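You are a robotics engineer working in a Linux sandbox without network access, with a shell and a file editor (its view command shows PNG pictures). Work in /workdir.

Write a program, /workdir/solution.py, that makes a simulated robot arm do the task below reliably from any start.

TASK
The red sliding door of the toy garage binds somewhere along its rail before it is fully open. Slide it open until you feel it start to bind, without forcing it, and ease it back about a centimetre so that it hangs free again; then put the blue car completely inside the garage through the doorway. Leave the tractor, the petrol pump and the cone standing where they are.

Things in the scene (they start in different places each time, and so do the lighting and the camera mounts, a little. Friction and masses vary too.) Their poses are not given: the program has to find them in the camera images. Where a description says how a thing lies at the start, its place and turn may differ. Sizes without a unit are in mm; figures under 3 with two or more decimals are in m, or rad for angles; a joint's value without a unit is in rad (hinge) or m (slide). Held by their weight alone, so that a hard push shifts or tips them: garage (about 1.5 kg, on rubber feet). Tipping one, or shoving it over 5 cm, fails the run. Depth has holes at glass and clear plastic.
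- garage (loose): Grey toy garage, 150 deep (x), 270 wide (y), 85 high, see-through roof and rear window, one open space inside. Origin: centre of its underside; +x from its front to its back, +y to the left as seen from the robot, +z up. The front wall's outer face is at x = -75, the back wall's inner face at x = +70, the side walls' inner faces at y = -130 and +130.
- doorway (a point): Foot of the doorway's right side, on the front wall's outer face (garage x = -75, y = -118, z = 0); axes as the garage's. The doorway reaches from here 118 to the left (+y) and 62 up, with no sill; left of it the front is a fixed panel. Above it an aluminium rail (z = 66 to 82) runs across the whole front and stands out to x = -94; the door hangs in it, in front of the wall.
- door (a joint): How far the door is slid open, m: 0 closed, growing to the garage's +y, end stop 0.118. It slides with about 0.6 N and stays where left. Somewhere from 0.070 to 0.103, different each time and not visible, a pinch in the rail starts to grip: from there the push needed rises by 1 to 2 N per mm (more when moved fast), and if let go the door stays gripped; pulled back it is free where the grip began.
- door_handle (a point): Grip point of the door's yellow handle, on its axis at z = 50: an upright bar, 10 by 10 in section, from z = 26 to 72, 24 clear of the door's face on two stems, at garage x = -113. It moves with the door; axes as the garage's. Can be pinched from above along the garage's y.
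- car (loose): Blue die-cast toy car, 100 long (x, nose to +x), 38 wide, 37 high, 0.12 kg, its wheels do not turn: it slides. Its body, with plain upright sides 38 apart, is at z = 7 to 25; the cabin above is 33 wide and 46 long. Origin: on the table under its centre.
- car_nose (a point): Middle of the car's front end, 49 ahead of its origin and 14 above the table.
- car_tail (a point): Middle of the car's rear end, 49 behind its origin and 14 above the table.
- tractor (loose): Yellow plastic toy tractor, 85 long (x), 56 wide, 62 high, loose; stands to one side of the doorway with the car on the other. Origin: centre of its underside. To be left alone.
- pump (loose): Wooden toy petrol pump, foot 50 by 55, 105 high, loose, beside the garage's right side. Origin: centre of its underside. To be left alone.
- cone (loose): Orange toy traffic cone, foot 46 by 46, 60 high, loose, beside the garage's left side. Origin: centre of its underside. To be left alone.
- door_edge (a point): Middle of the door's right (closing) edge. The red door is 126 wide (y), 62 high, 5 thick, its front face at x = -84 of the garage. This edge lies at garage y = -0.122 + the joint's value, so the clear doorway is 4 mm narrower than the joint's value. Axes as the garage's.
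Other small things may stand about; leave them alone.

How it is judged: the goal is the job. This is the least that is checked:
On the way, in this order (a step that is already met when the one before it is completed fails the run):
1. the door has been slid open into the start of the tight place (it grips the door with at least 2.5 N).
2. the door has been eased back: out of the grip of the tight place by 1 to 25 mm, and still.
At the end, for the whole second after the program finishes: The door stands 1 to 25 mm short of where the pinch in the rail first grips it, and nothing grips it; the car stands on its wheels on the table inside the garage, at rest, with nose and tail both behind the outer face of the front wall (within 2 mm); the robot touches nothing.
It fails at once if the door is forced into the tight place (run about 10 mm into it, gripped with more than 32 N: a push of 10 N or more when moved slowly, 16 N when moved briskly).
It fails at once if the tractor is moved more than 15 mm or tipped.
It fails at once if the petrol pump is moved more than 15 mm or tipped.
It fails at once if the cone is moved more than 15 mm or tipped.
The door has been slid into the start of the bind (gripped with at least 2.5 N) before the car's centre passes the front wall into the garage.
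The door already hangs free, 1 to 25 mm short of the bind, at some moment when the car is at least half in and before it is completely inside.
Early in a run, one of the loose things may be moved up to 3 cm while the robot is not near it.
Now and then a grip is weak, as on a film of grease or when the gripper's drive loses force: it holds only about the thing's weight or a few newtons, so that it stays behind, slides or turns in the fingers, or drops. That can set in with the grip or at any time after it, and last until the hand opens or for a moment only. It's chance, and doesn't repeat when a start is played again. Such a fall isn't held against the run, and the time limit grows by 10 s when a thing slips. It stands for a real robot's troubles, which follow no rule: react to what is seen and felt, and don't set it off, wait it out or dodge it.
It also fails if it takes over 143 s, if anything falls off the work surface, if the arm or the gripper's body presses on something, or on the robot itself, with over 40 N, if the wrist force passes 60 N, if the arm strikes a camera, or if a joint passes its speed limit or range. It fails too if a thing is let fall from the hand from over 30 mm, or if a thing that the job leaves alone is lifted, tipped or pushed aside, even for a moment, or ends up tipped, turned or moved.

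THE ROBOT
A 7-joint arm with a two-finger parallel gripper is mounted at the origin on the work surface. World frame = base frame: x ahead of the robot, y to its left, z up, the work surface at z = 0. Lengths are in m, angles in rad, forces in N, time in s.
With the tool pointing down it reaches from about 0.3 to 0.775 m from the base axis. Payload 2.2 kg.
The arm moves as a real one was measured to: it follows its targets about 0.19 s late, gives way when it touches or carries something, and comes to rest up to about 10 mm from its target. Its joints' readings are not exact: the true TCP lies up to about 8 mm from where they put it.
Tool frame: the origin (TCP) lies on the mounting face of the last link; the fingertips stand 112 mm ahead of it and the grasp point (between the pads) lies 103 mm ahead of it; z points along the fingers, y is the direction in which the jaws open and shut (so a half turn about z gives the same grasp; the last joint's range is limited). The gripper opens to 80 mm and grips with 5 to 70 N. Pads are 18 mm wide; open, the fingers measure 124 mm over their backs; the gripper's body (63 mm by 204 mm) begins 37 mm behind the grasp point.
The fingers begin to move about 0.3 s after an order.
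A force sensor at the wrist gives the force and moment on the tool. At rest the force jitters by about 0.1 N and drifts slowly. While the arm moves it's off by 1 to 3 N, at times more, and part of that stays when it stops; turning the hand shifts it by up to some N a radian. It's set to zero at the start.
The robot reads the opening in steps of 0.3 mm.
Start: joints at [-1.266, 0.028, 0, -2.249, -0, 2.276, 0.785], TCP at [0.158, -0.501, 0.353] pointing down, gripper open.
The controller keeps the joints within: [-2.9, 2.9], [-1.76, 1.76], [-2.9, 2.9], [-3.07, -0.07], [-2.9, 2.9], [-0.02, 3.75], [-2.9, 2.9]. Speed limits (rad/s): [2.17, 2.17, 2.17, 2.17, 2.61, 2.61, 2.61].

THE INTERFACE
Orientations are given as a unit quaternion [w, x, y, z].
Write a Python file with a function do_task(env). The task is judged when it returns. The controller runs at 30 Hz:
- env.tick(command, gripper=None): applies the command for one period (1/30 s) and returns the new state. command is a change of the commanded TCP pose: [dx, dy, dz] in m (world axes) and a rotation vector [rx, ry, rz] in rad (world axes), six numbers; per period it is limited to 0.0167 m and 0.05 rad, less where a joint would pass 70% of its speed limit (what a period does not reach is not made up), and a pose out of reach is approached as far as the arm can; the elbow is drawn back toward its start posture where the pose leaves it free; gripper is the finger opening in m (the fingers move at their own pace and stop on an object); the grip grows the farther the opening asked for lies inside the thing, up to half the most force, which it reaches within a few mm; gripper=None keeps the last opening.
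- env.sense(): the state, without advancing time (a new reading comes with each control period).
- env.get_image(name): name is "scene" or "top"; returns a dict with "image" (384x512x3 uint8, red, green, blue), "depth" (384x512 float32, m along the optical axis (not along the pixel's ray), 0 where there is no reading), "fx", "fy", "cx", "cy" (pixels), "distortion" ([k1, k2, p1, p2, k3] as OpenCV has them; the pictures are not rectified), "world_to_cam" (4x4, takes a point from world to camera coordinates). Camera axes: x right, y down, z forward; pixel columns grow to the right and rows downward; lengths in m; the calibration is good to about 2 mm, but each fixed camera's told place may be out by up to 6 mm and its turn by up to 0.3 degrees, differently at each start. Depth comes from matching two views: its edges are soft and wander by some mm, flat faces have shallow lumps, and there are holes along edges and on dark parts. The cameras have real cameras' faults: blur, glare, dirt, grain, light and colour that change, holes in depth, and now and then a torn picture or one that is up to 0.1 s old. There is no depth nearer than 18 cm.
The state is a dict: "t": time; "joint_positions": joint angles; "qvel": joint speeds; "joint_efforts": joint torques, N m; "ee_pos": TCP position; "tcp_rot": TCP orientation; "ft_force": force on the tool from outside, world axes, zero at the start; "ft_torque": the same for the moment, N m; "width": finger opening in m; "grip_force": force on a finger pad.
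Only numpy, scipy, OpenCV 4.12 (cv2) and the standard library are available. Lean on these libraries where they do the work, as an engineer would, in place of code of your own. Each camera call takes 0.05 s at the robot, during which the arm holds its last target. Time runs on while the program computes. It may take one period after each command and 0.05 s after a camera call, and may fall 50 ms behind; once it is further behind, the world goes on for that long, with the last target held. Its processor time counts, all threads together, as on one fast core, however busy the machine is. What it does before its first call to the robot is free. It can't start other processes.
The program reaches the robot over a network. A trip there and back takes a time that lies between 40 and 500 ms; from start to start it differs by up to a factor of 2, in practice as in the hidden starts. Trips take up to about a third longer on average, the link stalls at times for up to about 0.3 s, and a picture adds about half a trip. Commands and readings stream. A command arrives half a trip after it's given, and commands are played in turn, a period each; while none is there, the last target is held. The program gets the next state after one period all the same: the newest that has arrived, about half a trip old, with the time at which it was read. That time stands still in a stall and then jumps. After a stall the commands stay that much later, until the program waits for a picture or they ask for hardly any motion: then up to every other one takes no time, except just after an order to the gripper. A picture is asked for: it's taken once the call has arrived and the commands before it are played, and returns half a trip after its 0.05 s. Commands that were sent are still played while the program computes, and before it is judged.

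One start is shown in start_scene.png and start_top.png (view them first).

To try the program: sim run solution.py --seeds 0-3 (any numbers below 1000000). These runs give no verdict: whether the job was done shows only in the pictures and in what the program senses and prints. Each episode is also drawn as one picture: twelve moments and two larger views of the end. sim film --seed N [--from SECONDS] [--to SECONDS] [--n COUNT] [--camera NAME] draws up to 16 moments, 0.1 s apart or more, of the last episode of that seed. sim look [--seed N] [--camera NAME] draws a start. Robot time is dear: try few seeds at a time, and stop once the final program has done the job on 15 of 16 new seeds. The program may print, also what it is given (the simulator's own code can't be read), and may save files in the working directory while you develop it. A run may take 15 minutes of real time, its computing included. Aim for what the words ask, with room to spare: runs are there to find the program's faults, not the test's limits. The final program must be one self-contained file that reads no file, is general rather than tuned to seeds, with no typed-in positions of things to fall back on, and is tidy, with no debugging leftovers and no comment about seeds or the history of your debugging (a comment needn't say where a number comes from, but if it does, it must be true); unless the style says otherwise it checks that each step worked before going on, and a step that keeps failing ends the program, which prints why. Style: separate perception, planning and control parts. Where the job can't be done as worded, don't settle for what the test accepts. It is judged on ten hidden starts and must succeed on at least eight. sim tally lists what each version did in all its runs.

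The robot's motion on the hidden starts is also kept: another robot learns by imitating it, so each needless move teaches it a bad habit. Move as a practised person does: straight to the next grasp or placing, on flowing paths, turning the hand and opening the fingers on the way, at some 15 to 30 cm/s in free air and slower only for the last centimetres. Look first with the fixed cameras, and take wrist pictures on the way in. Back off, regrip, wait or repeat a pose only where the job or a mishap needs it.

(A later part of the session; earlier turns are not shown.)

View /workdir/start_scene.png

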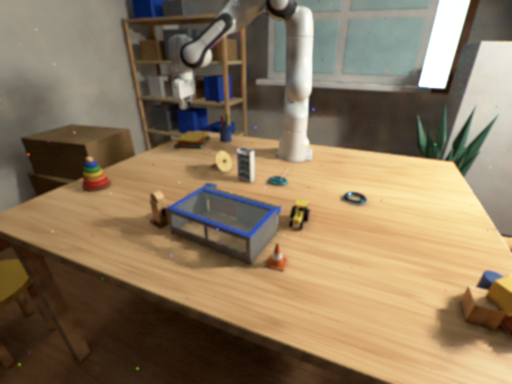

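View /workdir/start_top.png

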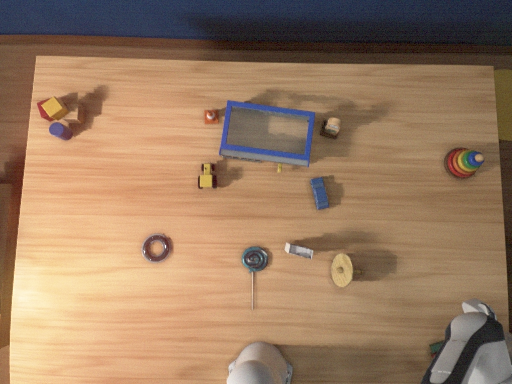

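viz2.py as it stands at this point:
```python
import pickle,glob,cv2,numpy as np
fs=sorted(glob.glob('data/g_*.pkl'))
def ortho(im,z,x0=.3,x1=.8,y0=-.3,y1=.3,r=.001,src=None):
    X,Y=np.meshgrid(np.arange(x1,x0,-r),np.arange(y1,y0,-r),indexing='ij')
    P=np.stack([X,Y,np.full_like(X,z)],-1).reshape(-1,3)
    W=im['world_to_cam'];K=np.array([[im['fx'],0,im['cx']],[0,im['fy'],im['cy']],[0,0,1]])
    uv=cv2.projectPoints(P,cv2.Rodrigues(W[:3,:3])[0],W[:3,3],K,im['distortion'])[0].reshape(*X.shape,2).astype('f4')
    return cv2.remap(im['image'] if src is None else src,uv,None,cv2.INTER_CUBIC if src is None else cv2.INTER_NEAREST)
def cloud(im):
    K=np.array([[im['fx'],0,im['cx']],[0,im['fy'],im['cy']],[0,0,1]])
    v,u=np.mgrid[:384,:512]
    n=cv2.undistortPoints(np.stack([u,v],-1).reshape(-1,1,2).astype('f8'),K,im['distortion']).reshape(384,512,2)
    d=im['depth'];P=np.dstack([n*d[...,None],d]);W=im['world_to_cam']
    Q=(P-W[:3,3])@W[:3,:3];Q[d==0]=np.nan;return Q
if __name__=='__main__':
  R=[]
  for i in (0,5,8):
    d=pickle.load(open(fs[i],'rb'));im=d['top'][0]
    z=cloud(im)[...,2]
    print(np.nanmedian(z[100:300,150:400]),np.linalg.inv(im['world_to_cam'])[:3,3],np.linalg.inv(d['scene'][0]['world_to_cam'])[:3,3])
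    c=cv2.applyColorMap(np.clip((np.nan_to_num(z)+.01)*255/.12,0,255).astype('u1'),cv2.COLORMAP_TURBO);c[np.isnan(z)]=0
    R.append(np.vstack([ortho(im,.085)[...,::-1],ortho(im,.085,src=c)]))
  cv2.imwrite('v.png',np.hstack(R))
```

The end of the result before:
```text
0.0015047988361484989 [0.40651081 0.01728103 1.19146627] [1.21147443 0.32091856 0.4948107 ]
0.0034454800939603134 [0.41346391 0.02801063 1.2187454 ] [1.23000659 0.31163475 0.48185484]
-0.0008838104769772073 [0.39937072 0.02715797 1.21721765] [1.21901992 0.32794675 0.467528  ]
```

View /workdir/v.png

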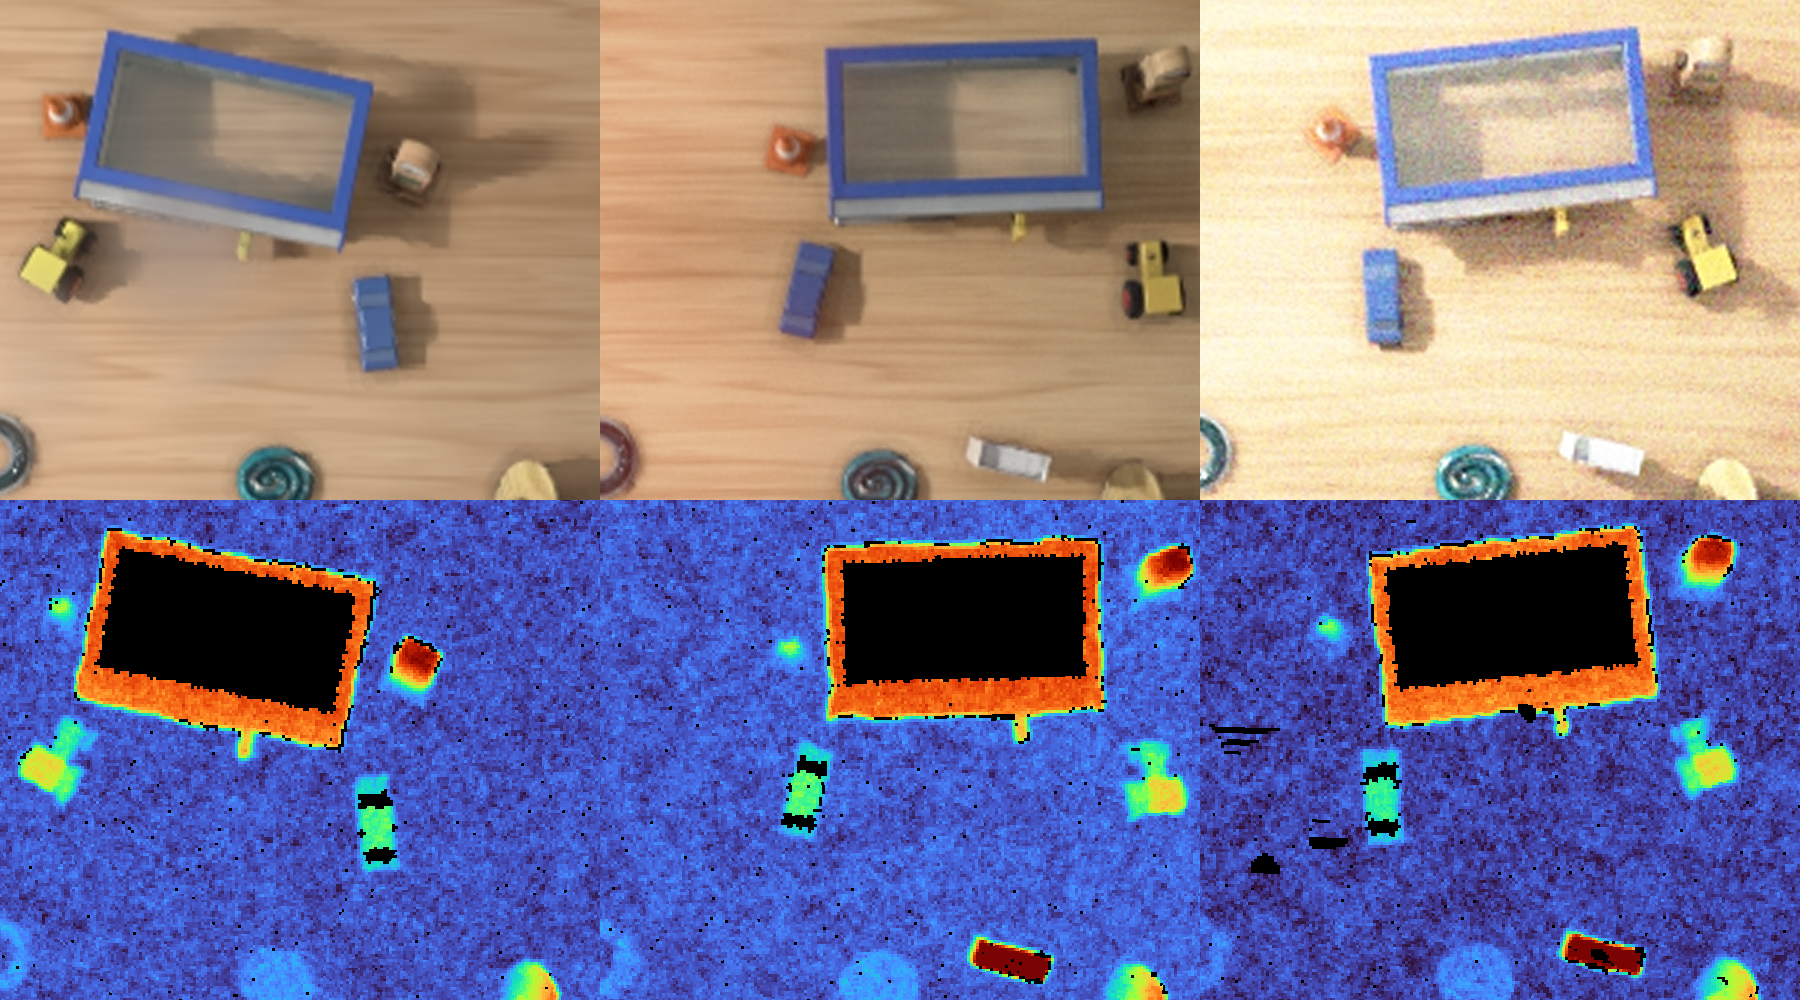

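```bash
cd /workdir; cat > viz3.py <<'E'
from viz2 import *
R=[];R2=[]
for f in fs:
    d=pickle.load(open(f,'rb'));im=d['top'][0]
    Q=cloud(im);z0=np.nanmedian(Q[100:300,150:400,2])
    o=ortho(im,.085+z0,.3,.85,-.35,.35).astype('f4')
    b=(o[...,2]-o[...,0])/(o[...,2]+o[...,0]+1)
    m=(b>.08).astype('u1')
    cs,_=cv2.findContours(m,cv2.RETR_EXTERNAL,cv2.CHAIN_APPROX_NONE)
    c=max(cs,key=lambda c:cv2.contourArea(cv2.convexHull(c)))
    (u,v),(w,h),a=cv2.minAreaRect(c)
    if w<h:w,h,a=h,w,a-90
    yaw=-np.radians(a);g=np.array([.85-v/1e3,.35-u/1e3]);ex=np.array([np.cos(yaw),np.sin(yaw)]);ey=np.array([-ex[1],ex[0]])
    g+=ex*(h/2e3-.075)
    print(g.round(3),round(np.degrees(yaw),1),round(w),round(h),round(z0,4))
    X,Y=np.meshgrid(np.arange(.1,-.42,-.001),np.arange(.22,-.3,-.001),indexing='ij')
    P=np.dstack([g+X[...,None]*ex+Y[...,None]*ey,np.full_like(X,.06+z0)]).reshape(-1,3)
    W=im['world_to_cam'];K=np.array([[im['fx'],0,im['cx']],[0,im['fy'],im['cy']],[0,0,1]])
    uv=cv2.projectPoints(P,cv2.Rodrigues(W[:3,:3])[0],W[:3,3],K,im['distortion'])[0].reshape(*X.shape,2).astype('f4')
    o=cv2.remap(im['image'],uv,None,cv2.INTER_CUBIC)[...,::-1].copy()
    for y in range(-250,220,50): cv2.line(o,(220-y,0),(220-y,520),(0,0,0) if y else (0,0,255),1)
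    for x in range(-400,100,50): cv2.line(o,(0,100-x),(520,100-x),(0,0,0) if x else (0,0,255),1)
    R.append(o)
cv2.imwrite('v.png',np.vstack([np.hstack(R[i:i+4]) for i in range(0,12,4)]))
E
python3 viz3.py
```

View /workdir/v.png

```text
[0.671 0.074] -11.4 276 170 0.0015
[0.601 0.212] 10.1 275 170 -0.0043
[0.707 0.   ] -10.4 273 170 -0.0032
[ 0.582 -0.133] -9.3 274 168 0.0058
[0.632 0.02 ] -5.1 275 172 -0.002
[ 0.681 -0.063] 1.8 273 168 0.0034
[0.695 0.07 ] -6.1 274 171 0.0009
[ 0.696 -0.127] -2.7 273 171 0.0012
[ 0.685 -0.011] 6.2 274 169 -0.0009
[0.599 0.069] 6.2 273 167 0.003
[ 0.671 -0.112] -8.4 275 170 -0.0029
[ 0.677 -0.064] -10.6 273 169 0.0029
```

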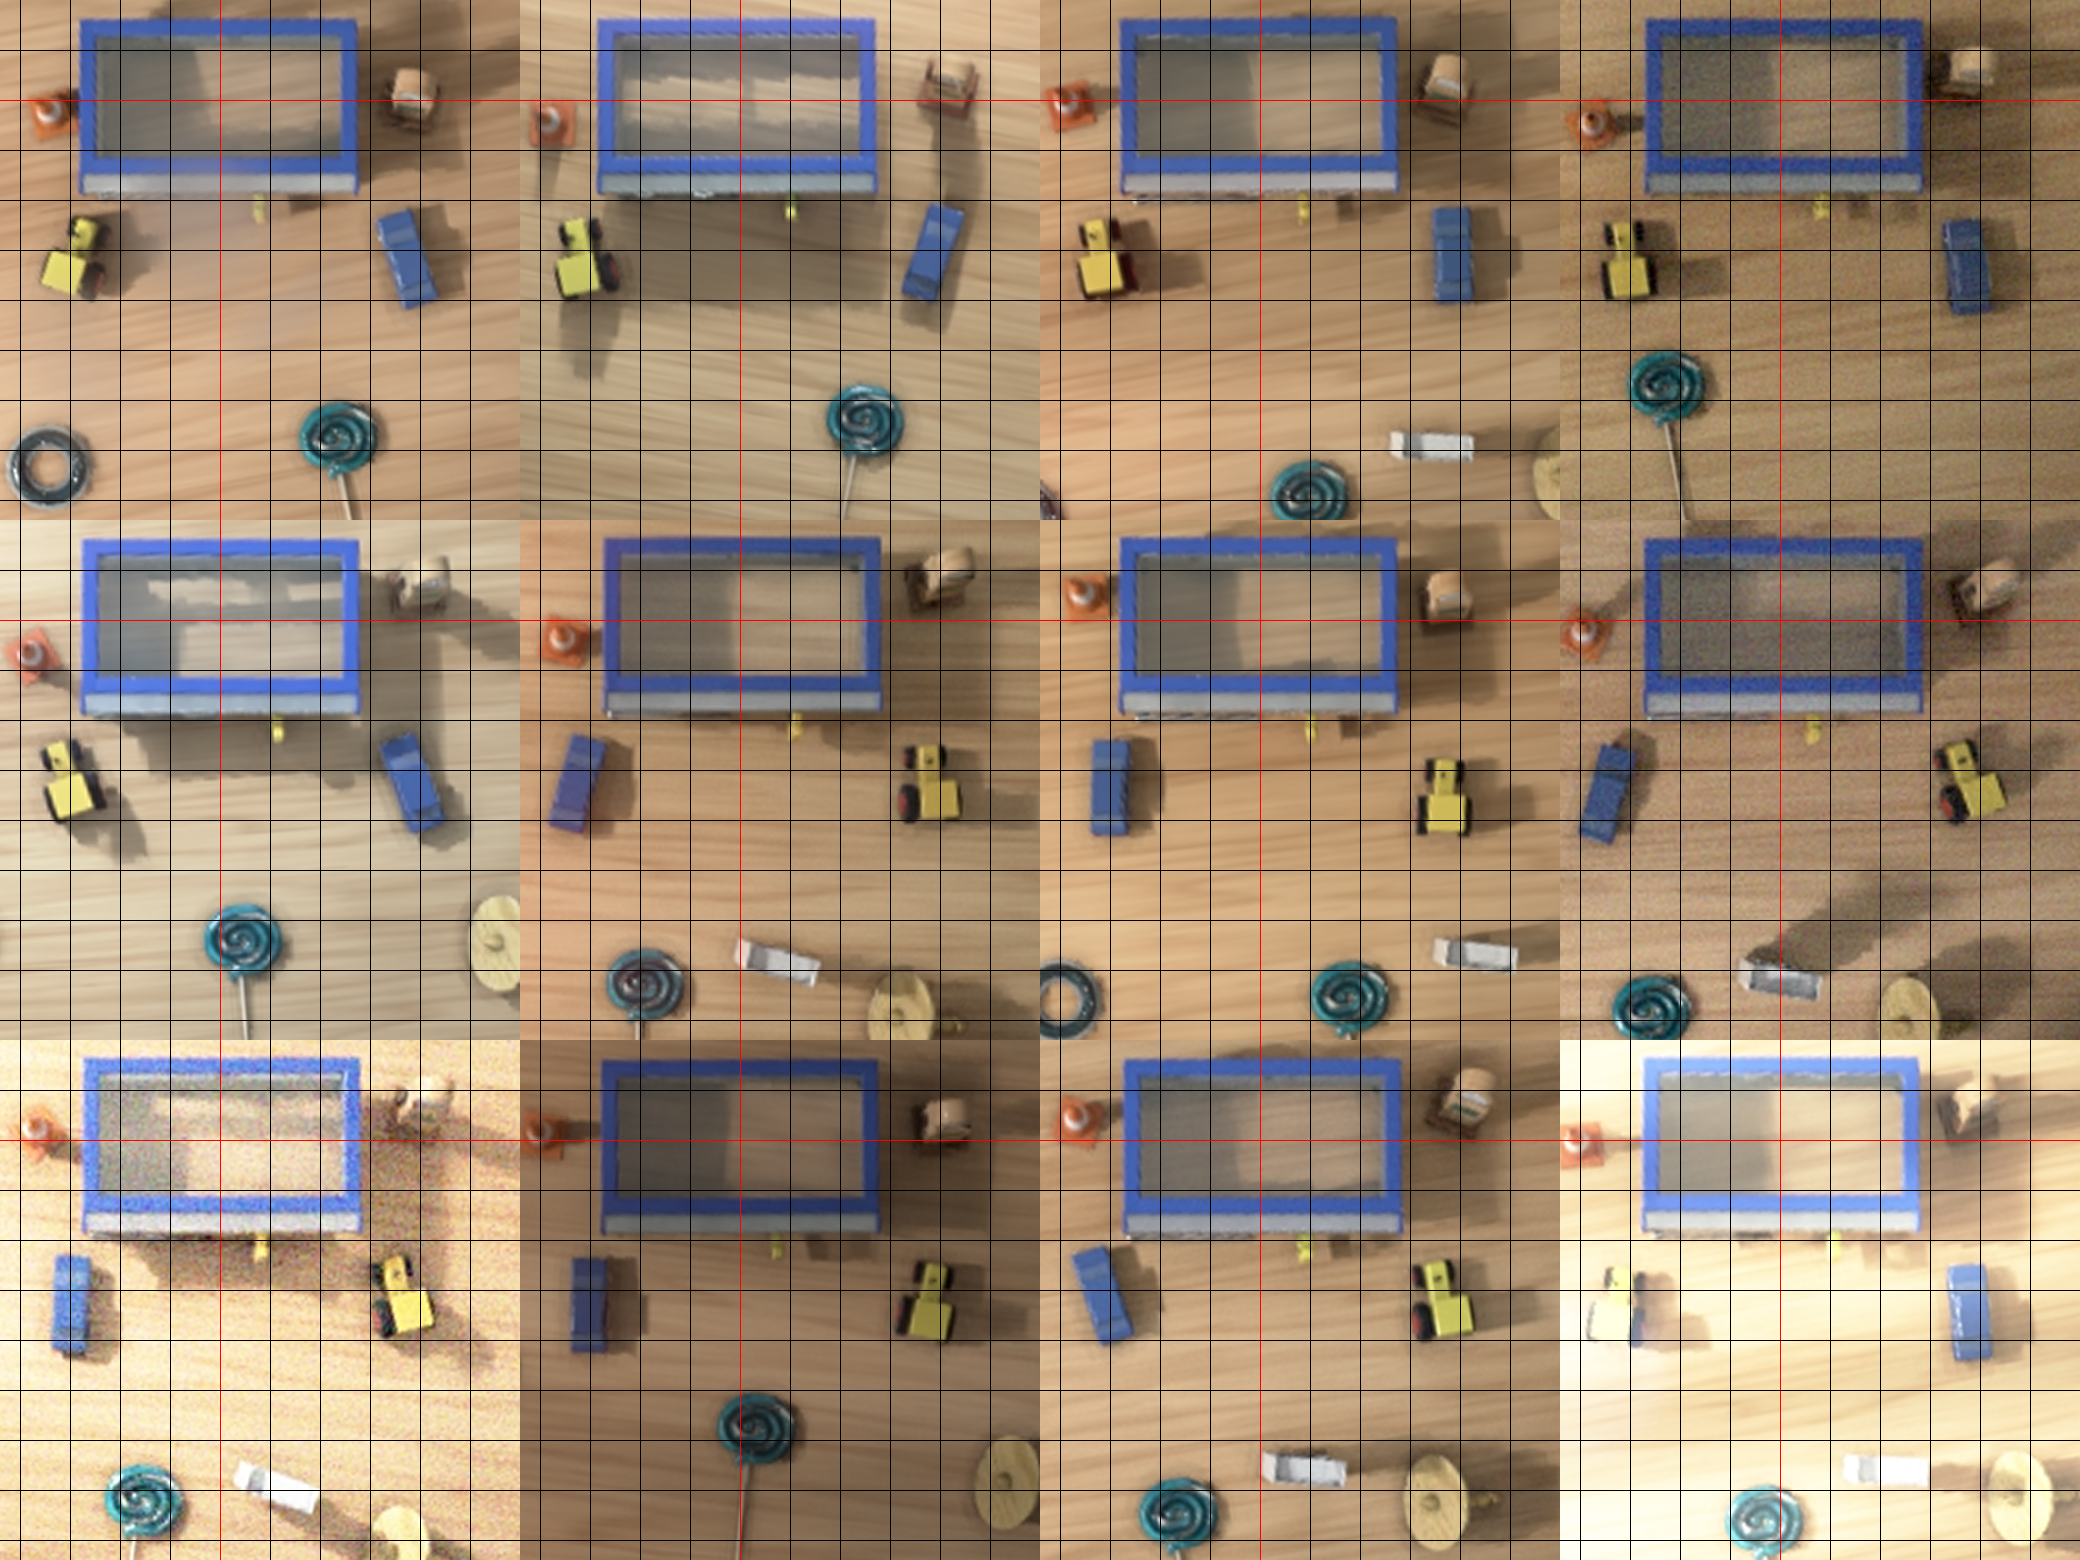

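```bash
cd /workdir; cat > exp1.py <<'E'
import numpy as np, pickle
from scipy.spatial.transform import Rotation as Ro
def q2r(q): return Ro.from_quat([q[1],q[2],q[3],q[0]])
DOWN=Ro.from_euler('x',np.pi)
def do_task(env):
    s=env.sense(); st={'p':s['ee_pos'].copy(),'R':q2r(s['tcp_rot'])}; log=[];ims=[]
    def go(p,R,T,g=None,hold=1.0):
        p0,R0=st['p'],st['R'];rv=(R*R0.inv()).as_rotvec();n=int(T*30);last=0
        for i in range(1,n+int(hold*30)+1):
            u=min(1,i/n);u=u**3*(10-15*u+6*u*u)
            s=env.tick(np.r_[(p-p0)*(u-last),rv*(u-last)],g);last=u
            log.append((p0+(p-p0)*u,s))
        st['p'],st['R']=p,R
        print(p,(s['ee_pos']-p).round(4),(q2r(s['tcp_rot'])*R.inv()).as_rotvec().round(3),s['joint_positions'].round(2),s['ft_force'].round(1),s['width'])
    def pic():
        ims.append((env.get_image('top'),env.get_image('scene'),env.sense()))
    go(np.array([.45,-.1,.4]),DOWN,2.5)
    H=Ro.from_euler('y',-np.pi/2)*DOWN
    go(np.array([.48,0,.78]),H,3,0.0);pic()
    go(np.array([.48,0,.78]),H*Ro.from_euler('z',np.pi/2),2,0.0);pic()
    go(np.array([.48,0,.78]),H,2,0.08);pic()
    pickle.dump((log,ims),open('/workdir/data/exp1.pkl','wb'))
E
sim run exp1.py --seeds 5; cat > v4.py <<'E'
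from viz2 import *
log,ims=pickle.load(open('data/exp1.pkl','rb'))
R=[]
for t,sc,s in ims:
    p=s['ee_pos']
    o=ortho(t,p[2],p[0]-.15,p[0]+.15,p[1]-.15,p[1]+.15,.0005)[...,::-1].copy()
    for k in range(0,600,40): o[k,::4]=(0,0,255); o[::4,k+20]=(0,0,255)
    R.append(o)
cv2.imwrite('v.png',np.hstack(R))
E
python3 v4.py
```

View /workdir/v.png

```text
seed 5: ran (19.61 s)
  peaks (forces smoothed over 0.04 s; joint_speed as a share of its limit): {'wrist_N': 0.75, 'joint_speed': 0.38}
  printed:
    [ 0.45 -0.1   0.4 ] [-0.0026  0.0013 -0.0001] [-0.003 -0.022 -0.014] [-0.51 -0.24  0.28 -2.42  0.09  2.21  0.52] [-0.8 -1.1  0.2] 0.080441
    [0.48 0.   0.78] [-0.0033 -0.0006 -0.0017] [-0.013  0.021 -0.001] [-0.05 -0.33  0.07 -2.02  0.22  3.24  0.57] [-1.6 -1.2 -3.1] 0.000514
    [0.48 0.   0.78] [-0.0024 -0.0003 -0.0005] [-0.011  0.008  0.004] [-0.11 -0.32  0.17 -1.98  0.55  3.24  1.85] [-2.  -0.3 -1.7] 0.000514
    [0.48 0.   0.78] [ 0.0014 -0.     -0.0008] [-0.001  0.016 -0.008] [ 0.04 -0.31 -0.08 -2.   -0.31  3.25  1.07] [-1.4 -1.3 -2.8] 0.079927
seed 5 drawn, picture: /workdir/pics/film_13_5.png
1 run
Traceback (most recent call last):
  File "/workdir/v4.py", line 9, in <module>
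    cv2.imwrite('v.png',np.hstack(R))
                        ~~~~~~~~~^^^
ValueError: all the input array dimensions except for the concatenation axis must match exactly, but along dimension 0, the array at index 0 has size 600 and the array at index 1 has size 601
```

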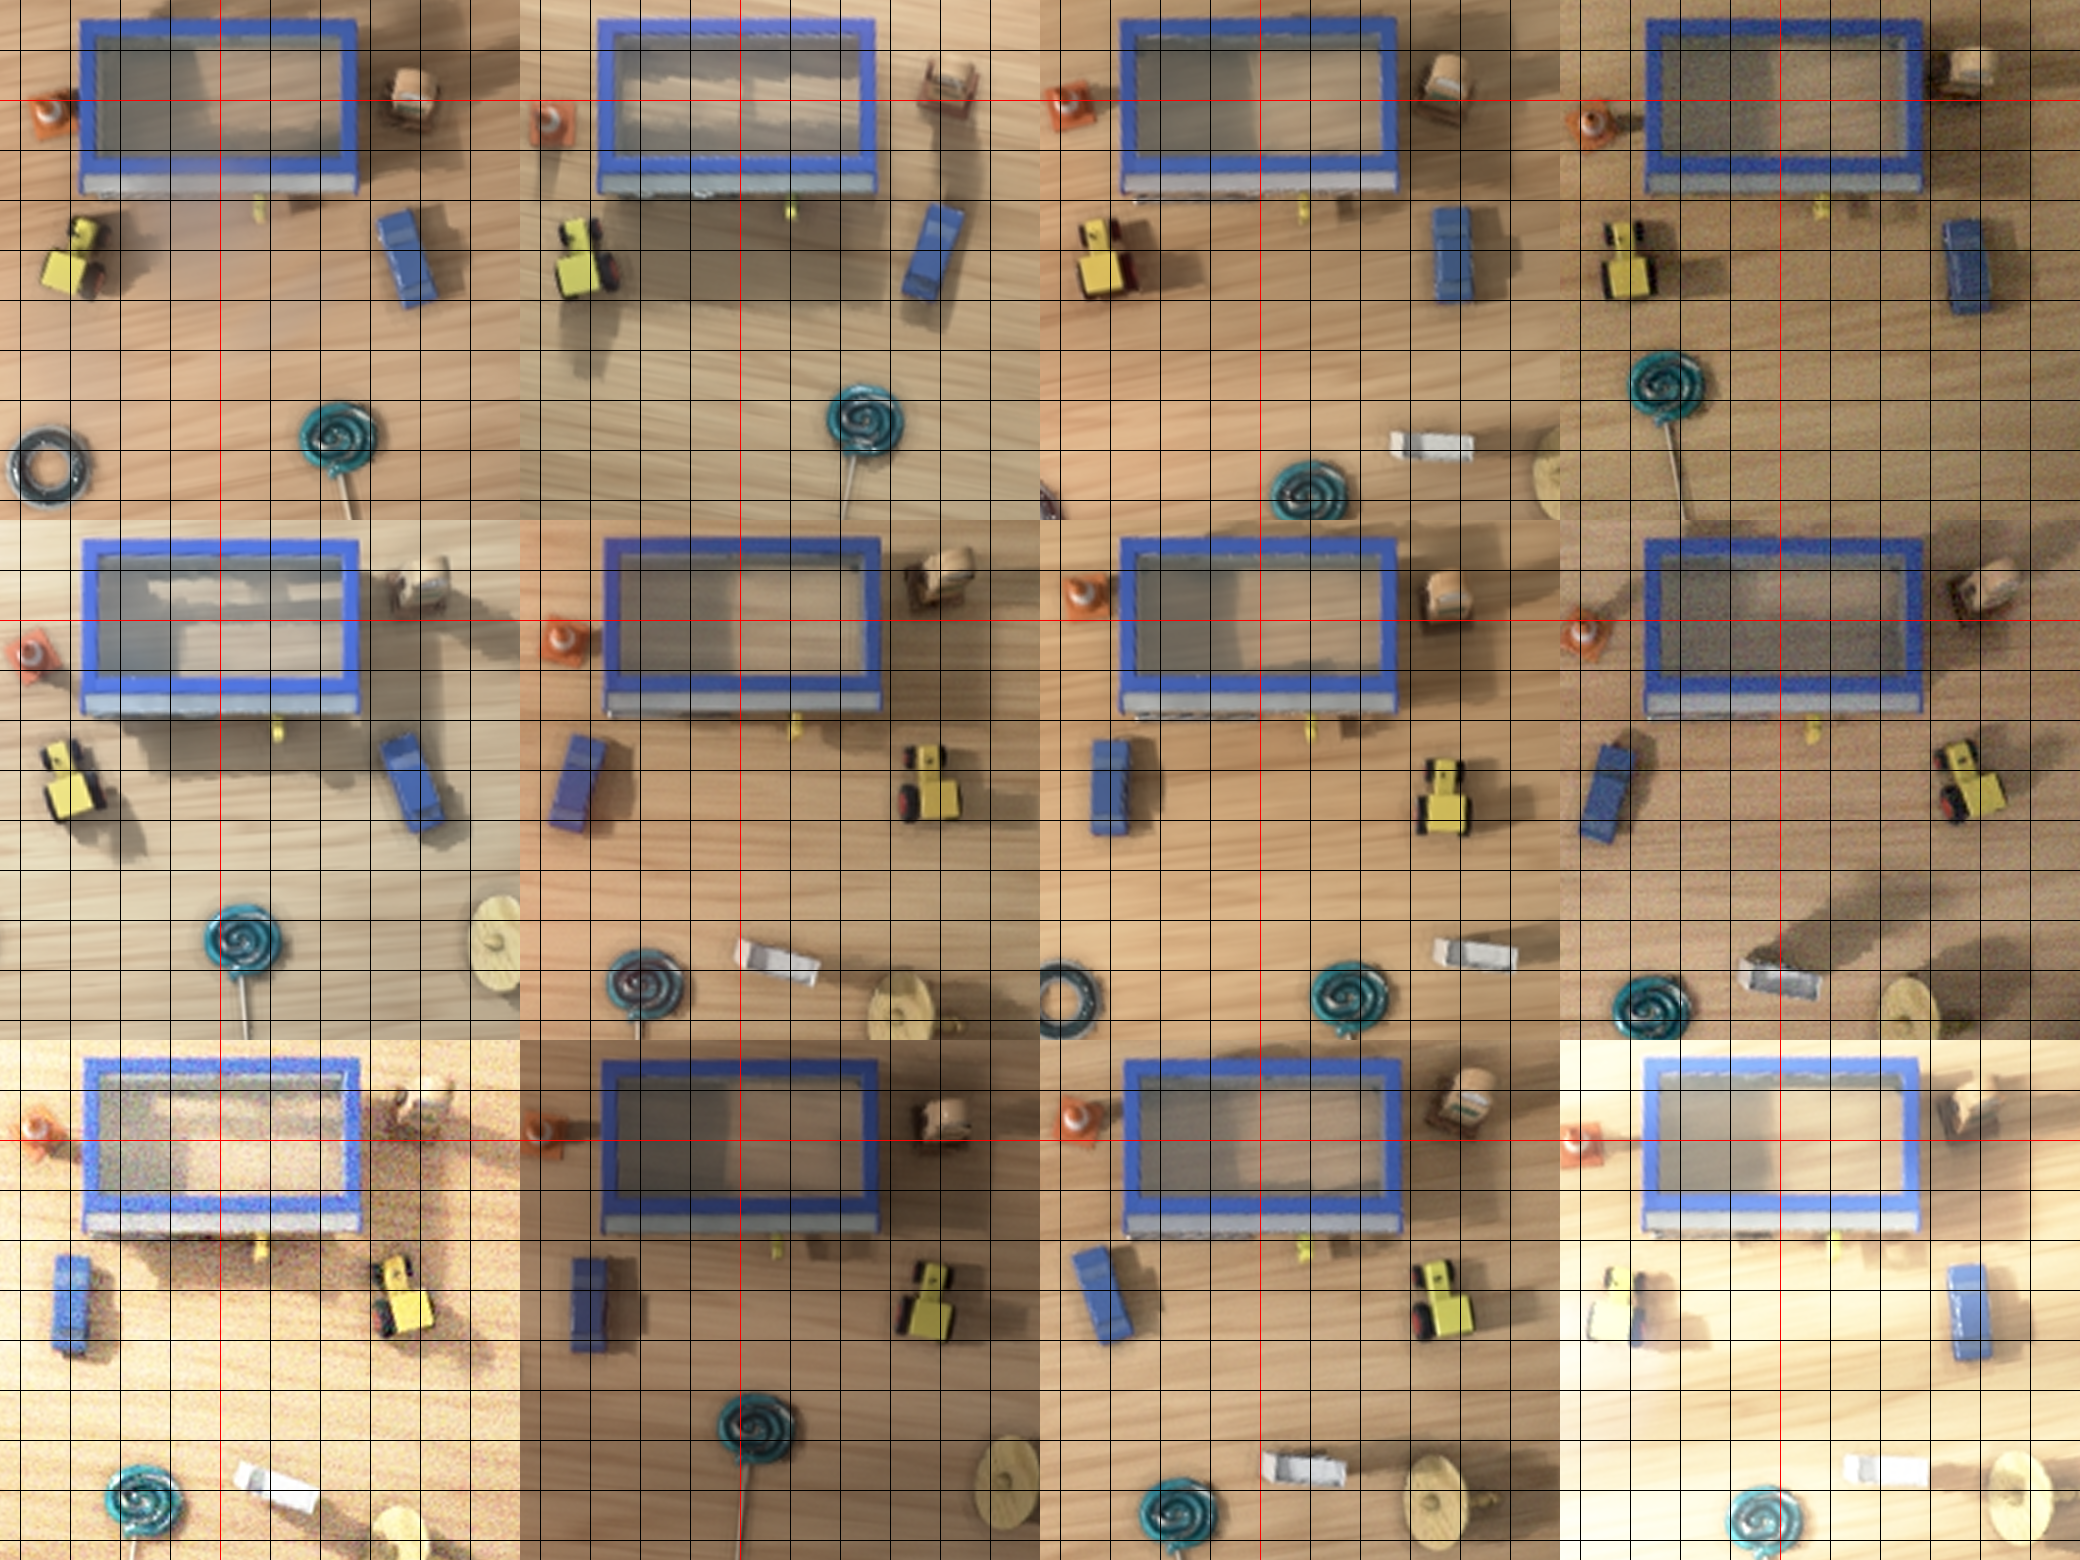

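```bash
cd /workdir; sed -i 's/\[...,::-1\].copy()/[:600,:600,::-1].copy()/' v4.py; python3 v4.py
```

View /workdir/v.png

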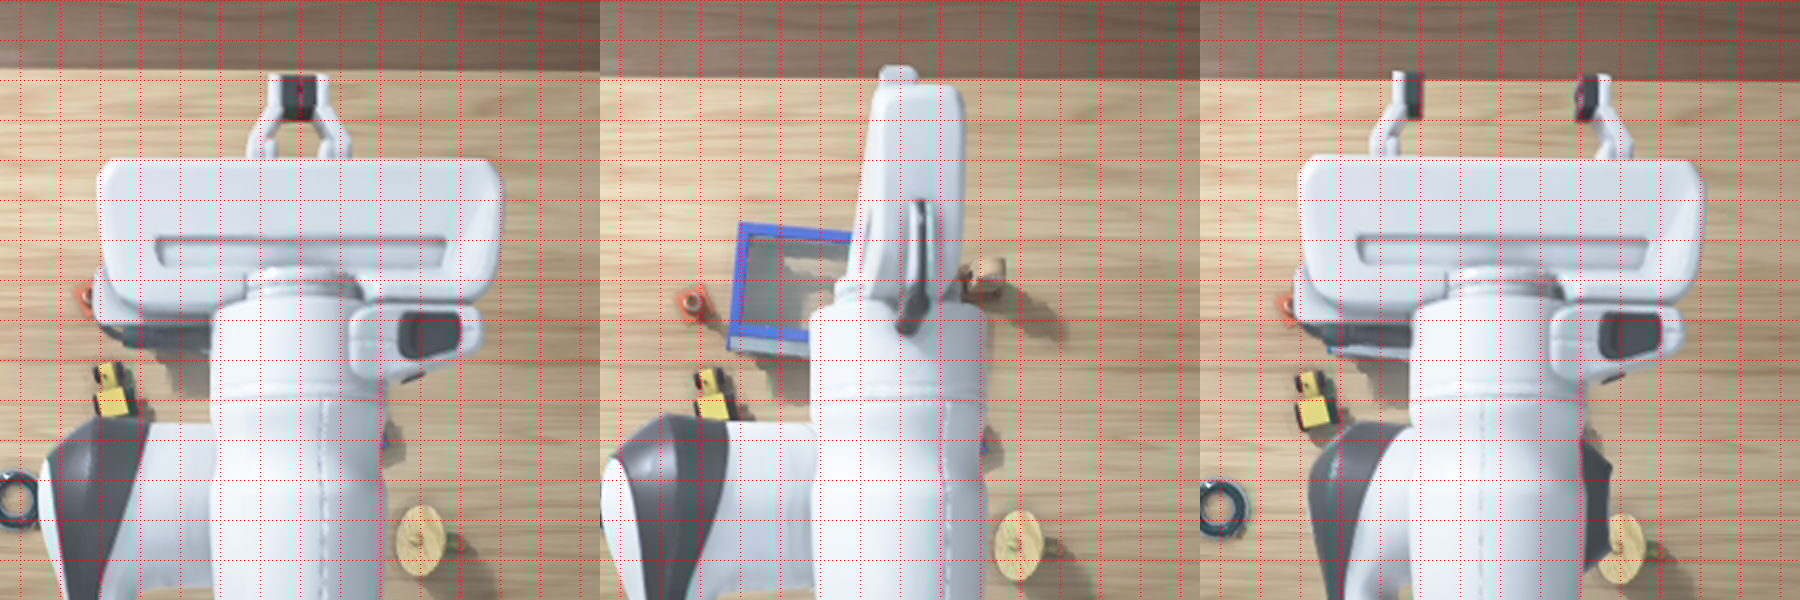

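```bash
cd /workdir; cat > kin.py <<'E'
import numpy as np,pickle
from scipy.spatial.transform import Rotation as Ro
DH=[(0,.333,0),(0,0,-np.pi/2),(0,.316,np.pi/2),(.0825,0,np.pi/2),(-.0825,.384,-np.pi/2),(0,0,np.pi/2),(.088,0,np.pi/2)]
def fk(q):
    T=np.eye(4);F=[]
    for (a,d,al),t in zip(DH,q):
        ca,sa,c,s=np.cos(al),np.sin(al),np.cos(t),np.sin(t)
        T=T@np.array([[c,-s,0,a],[s*ca,c*ca,-sa,-d*sa],[s*sa,c*sa,ca,d*ca],[0,0,0,1]]);F.append(T)
    E=np.eye(4);E[2,3]=.107;E[:3,:3]=Ro.from_euler('z',-np.pi/4).as_matrix()
    return T@E,F
Q0=np.array([-1.266, 0.028, 0, -2.249, -0, 2.276, 0.785])
def ik(p,R,q):
    q=q.copy()
    for i in range(150):
        T,F=fk(q);e=np.r_[p-T[:3,3],Ro.from_matrix(R@T[:3,:3].T).as_rotvec()]
        J=np.array([np.r_[np.cross(f[:3,2],T[:3,3]-f[:3,3]),f[:3,2]] for f in F]).T
        Ji=J.T@np.linalg.inv(J@J.T+1e-4*np.eye(6));n=np.zeros(7);n[2]=-q[2]
        q+=.5*Ji@e+(np.eye(7)-Ji@J)@n*.3
    return q
if __name__=='__main__':
    log,ims=pickle.load(open('data/exp1.pkl','rb'))
    for i in (0,100,250):
        s=log[i][1];T,_=fk(s['joint_positions']);print(T[:3,3]-s['ee_pos'],Ro.from_matrix(T[:3,:3]).as_quat(),s['tcp_rot'])
    for r in(.42,.46,.5,.55,.6,.65):
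        for th in(35,45,50,55):
            R=(Ro.from_euler('y',-th,degrees=True)*Ro.from_euler('x',np.pi)).as_matrix()
            q=ik(np.array([r,0,.013])-R[:,2]*.112,R,np.array([0,.3,0,-2.4,0,2.9,.78]));print(r,th,q.round(2),fk(q)[1][5][:3,3].round(3))
    for i in range(0,110,3):
        p,s=log[i];print(i,round(s['t'],3),p.round(3),s['ee_pos'].round(4),s['ft_force'].round(2))
E
python3 kin.py
```

```text
[-3.60822483e-16 -1.11022302e-16  1.11022302e-16] [ 8.06385959e-01 -5.91388827e-01  7.87010747e-04  5.67644509e-04] [ 5.67644053e-04  8.06385616e-01 -5.91389293e-01  7.87011075e-04]
[-2.77555756e-16 -4.16333634e-16  0.00000000e+00] [ 0.99991022 -0.00784911  0.01065222  0.00211575] [ 0.00211574  0.99991021 -0.00784968  0.01065222]
[-1.11022302e-16 -1.04191829e-16  0.00000000e+00] [ 0.7142492  -0.00196145  0.69988811 -0.0009285 ] [-0.0009289   0.7142492  -0.00196186  0.69988811]
0.42 35 [-0.    0.66  0.   -2.79  0.    4.06  0.79] [0.222 0.    0.142]
0.42 45 [-0.    0.82  0.   -2.75  0.    4.35  0.79] [0.203 0.    0.106]
0.42 50 [-0.    0.9   0.   -2.72  0.    4.49  0.79] [0.196 0.    0.086]
0.42 55 [-0.    0.98  0.   -2.68 -0.    4.62  0.79] [0.19  0.    0.067]
0.46 35 [-0.    0.65  0.   -2.69  0.    3.95  0.79] [0.262 0.    0.142]
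0.46 45 [-0.    0.79  0.   -2.66  0.    4.24  0.79] [0.243 0.    0.106]
0.46 50 [-0.    0.87  0.   -2.64  0.    4.38  0.79] [0.236 0.    0.086]
0.46 55 [-0.    0.94  0.   -2.6   0.    4.5   0.79] [0.23  0.    0.067]
0.5 35 [-0.    0.66  0.   -2.58  0.    3.85  0.79] [0.302 0.    0.142]
0.5 45 [-0.    0.78  0.   -2.57  0.    4.14  0.79] [0.283 0.    0.106]
0.5 50 [-0.    0.85  0.   -2.54  0.    4.27  0.79] [0.276 0.    0.086]
0.5 55 [-0.    0.92  0.   -2.51  0.    4.39  0.79] [0.27  0.    0.067]
0.55 35 [-0.    0.69  0.   -2.44  0.    3.74  0.79] [0.352 0.    0.142]
0.55 45 [-0.    0.8   0.   -2.43  0.    4.01  0.79] [0.333 0.    0.106]
0.55 50 [-0.    0.86  0.   -2.41  0.    4.14  0.79] [0.326 0.    0.086]
0.55 55 [-0.    0.92  0.   -2.39  0.    4.27  0.79] [0.32  0.    0.067]
0.6 35 [-0.    0.73  0.   -2.28  0.    3.63  0.79] [0.402 0.    0.142]
0.6 45 [-0.    0.83  0.   -2.28  0.    3.89  0.79] [0.383 0.    0.106]
0.6 50 [-0.    0.88  0.   -2.27  0.    4.02  0.79] [0.376 0.    0.086]
0.6 55 [-0.    0.94  0.   -2.25  0.    4.14  0.79] [0.37  0.    0.067]
0.65 35 [-0.    0.79  0.   -2.12  0.    3.52  0.79] [0.452 0.    0.142]
0.65 45 [-0.    0.87  0.   -2.12  0.    3.78  0.79] [0.433 0.    0.106]
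0.65 50 [-0.    0.92  0.   -2.11  0.    3.9   0.79] [0.426 0.    0.086]
0.65 55 [-0.    0.97  0.   -2.09  0.    4.02  0.79] [0.42  0.    0.067]
0 0.0 [ 0.158 -0.501  0.354] [ 0.1578 -0.5009  0.3543] [0. 0. 0.]
3 0.0 [ 0.158 -0.5    0.354] [ 0.1578 -0.5009  0.3543] [0. 0. 0.]
6 0.0 [ 0.16  -0.498  0.355] [ 0.1578 -0.5009  0.3543] [0. 0. 0.]
9 0.1 [ 0.163 -0.493  0.355] [ 0.1578 -0.5009  0.3543] [ 0.05 -0.03  0.  ]
12 0.192 [ 0.169 -0.485  0.356] [ 0.1578 -0.5009  0.3543] [ 0.13 -0.05  0.09]
15 0.292 [ 0.178 -0.473  0.357] [ 0.1578 -0.5009  0.3543] [ 0.03  0.01 -0.01]
18 0.4 [ 0.189 -0.458  0.359] [ 0.1578 -0.5009  0.3543] [ 0.02 -0.05  0.06]
21 0.492 [ 0.203 -0.439  0.361] [ 0.1579 -0.5009  0.3543] [-0.14  0.15  0.  ]
24 0.592 [ 0.219 -0.417  0.364] [ 0.1587 -0.5006  0.3543] [-0.47 -0.12 -0.27]
27 0.692 [ 0.237 -0.392  0.367] [ 0.1612 -0.4998  0.3543] [ 0.02 -1.01  0.17]
30 0.792 [ 0.257 -0.364  0.37 ] [ 0.1662 -0.497   0.3541] [-0.11 -0.4  -0.19]
33 0.892 [ 0.278 -0.335  0.373] [ 0.1737 -0.4906  0.3539] [ 0.25 -0.25 -0.59]
36 0.975 [ 0.3   -0.305  0.377] [ 0.1822 -0.482   0.3542] [-1.44  0.69  0.72]
39 1.067 [ 0.322 -0.275  0.38 ] [ 0.1938 -0.4693  0.3553] [-2.41 -0.44  0.64]
42 1.183 [ 0.344 -0.246  0.383] [ 0.2118 -0.448   0.3578] [-1.43  0.62  1.19]
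45 1.292 [ 0.364 -0.218  0.387] [ 0.2315 -0.4237  0.3608] [-0.13  0.12  0.38]
48 1.375 [ 0.383 -0.192  0.389] [ 0.2483 -0.4023  0.3633] [ 0.53 -1.64 -0.8 ]
51 1.5 [ 0.4   -0.169  0.392] [ 0.2751 -0.3664  0.3675] [-1.17 -1.37  0.12]
54 1.592 [ 0.414 -0.149  0.394] [ 0.2952 -0.3381  0.3709] [ 0.07  0.95 -0.14]
57 1.692 [ 0.426 -0.132  0.396] [ 0.3169 -0.3062  0.375 ] [-0.34 -0.47 -0.16]
60 1.8 [ 0.436 -0.119  0.398] [ 0.3397 -0.2717  0.3794] [-0.46 -1.84 -0.69]
63 1.892 [ 0.443 -0.11   0.399] [ 0.3579 -0.2433  0.3831] [-0.39 -0.82  0.44]
66 1.992 [ 0.447 -0.104  0.4  ] [ 0.3754 -0.2138  0.3857] [ 0.08 -0.56  1.84]
69 2.075 [ 0.449 -0.101  0.4  ] [ 0.3882 -0.191   0.3871] [ 0.54 -0.21  1.43]
72 2.183 [ 0.45 -0.1   0.4 ] [ 0.4024 -0.1646  0.3902] [-0.16 -0.83 -0.04]
75 2.3 [ 0.45 -0.1   0.4 ] [ 0.4153 -0.141   0.3949] [-0.47 -1.03  0.22]
78 2.392 [ 0.45 -0.1   0.4 ] [ 0.4241 -0.1264  0.398 ] [-1.61 -1.25  0.4 ]
81 2.492 [ 0.45 -0.1   0.4 ] [ 0.4322 -0.1144  0.4   ] [-0.39 -1.33  0.29]
84 2.6 [ 0.45 -0.1   0.4 ] [ 0.439  -0.1055  0.4008] [ 0.12 -0.65  0.82]
87 2.683 [ 0.45 -0.1   0.4 ] [ 0.4429 -0.1009  0.4007] [-0.   -0.67  0.84]
90 2.8 [ 0.45 -0.1   0.4 ] [ 0.4462 -0.0977  0.4003] [-0.21 -0.73  0.1 ]
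93 2.892 [ 0.45 -0.1   0.4 ] [ 0.4472 -0.0974  0.3999] [-0.44 -1.01 -0.19]
96 2.983 [ 0.45 -0.1   0.4 ] [ 0.4475 -0.0979  0.3998] [-0.22 -1.28  0.23]
99 3.092 [ 0.45 -0.1   0.4 ] [ 0.4475 -0.0985  0.3998] [-0.67 -1.1  -0.1 ]
102 3.192 [ 0.45 -0.1   0.4 ] [ 0.4475 -0.0986  0.3998] [-0.61 -1.31  0.05]
105 3.3 [ 0.45 -0.1   0.4 ] [ 0.4474 -0.0987  0.3999] [-0.76 -1.16  0.29]
108 3.383 [ 0.45 -0.1   0.4 ] [ 0.4474 -0.0986  0.4   ] [-0.7  -1.13  0.05]
```

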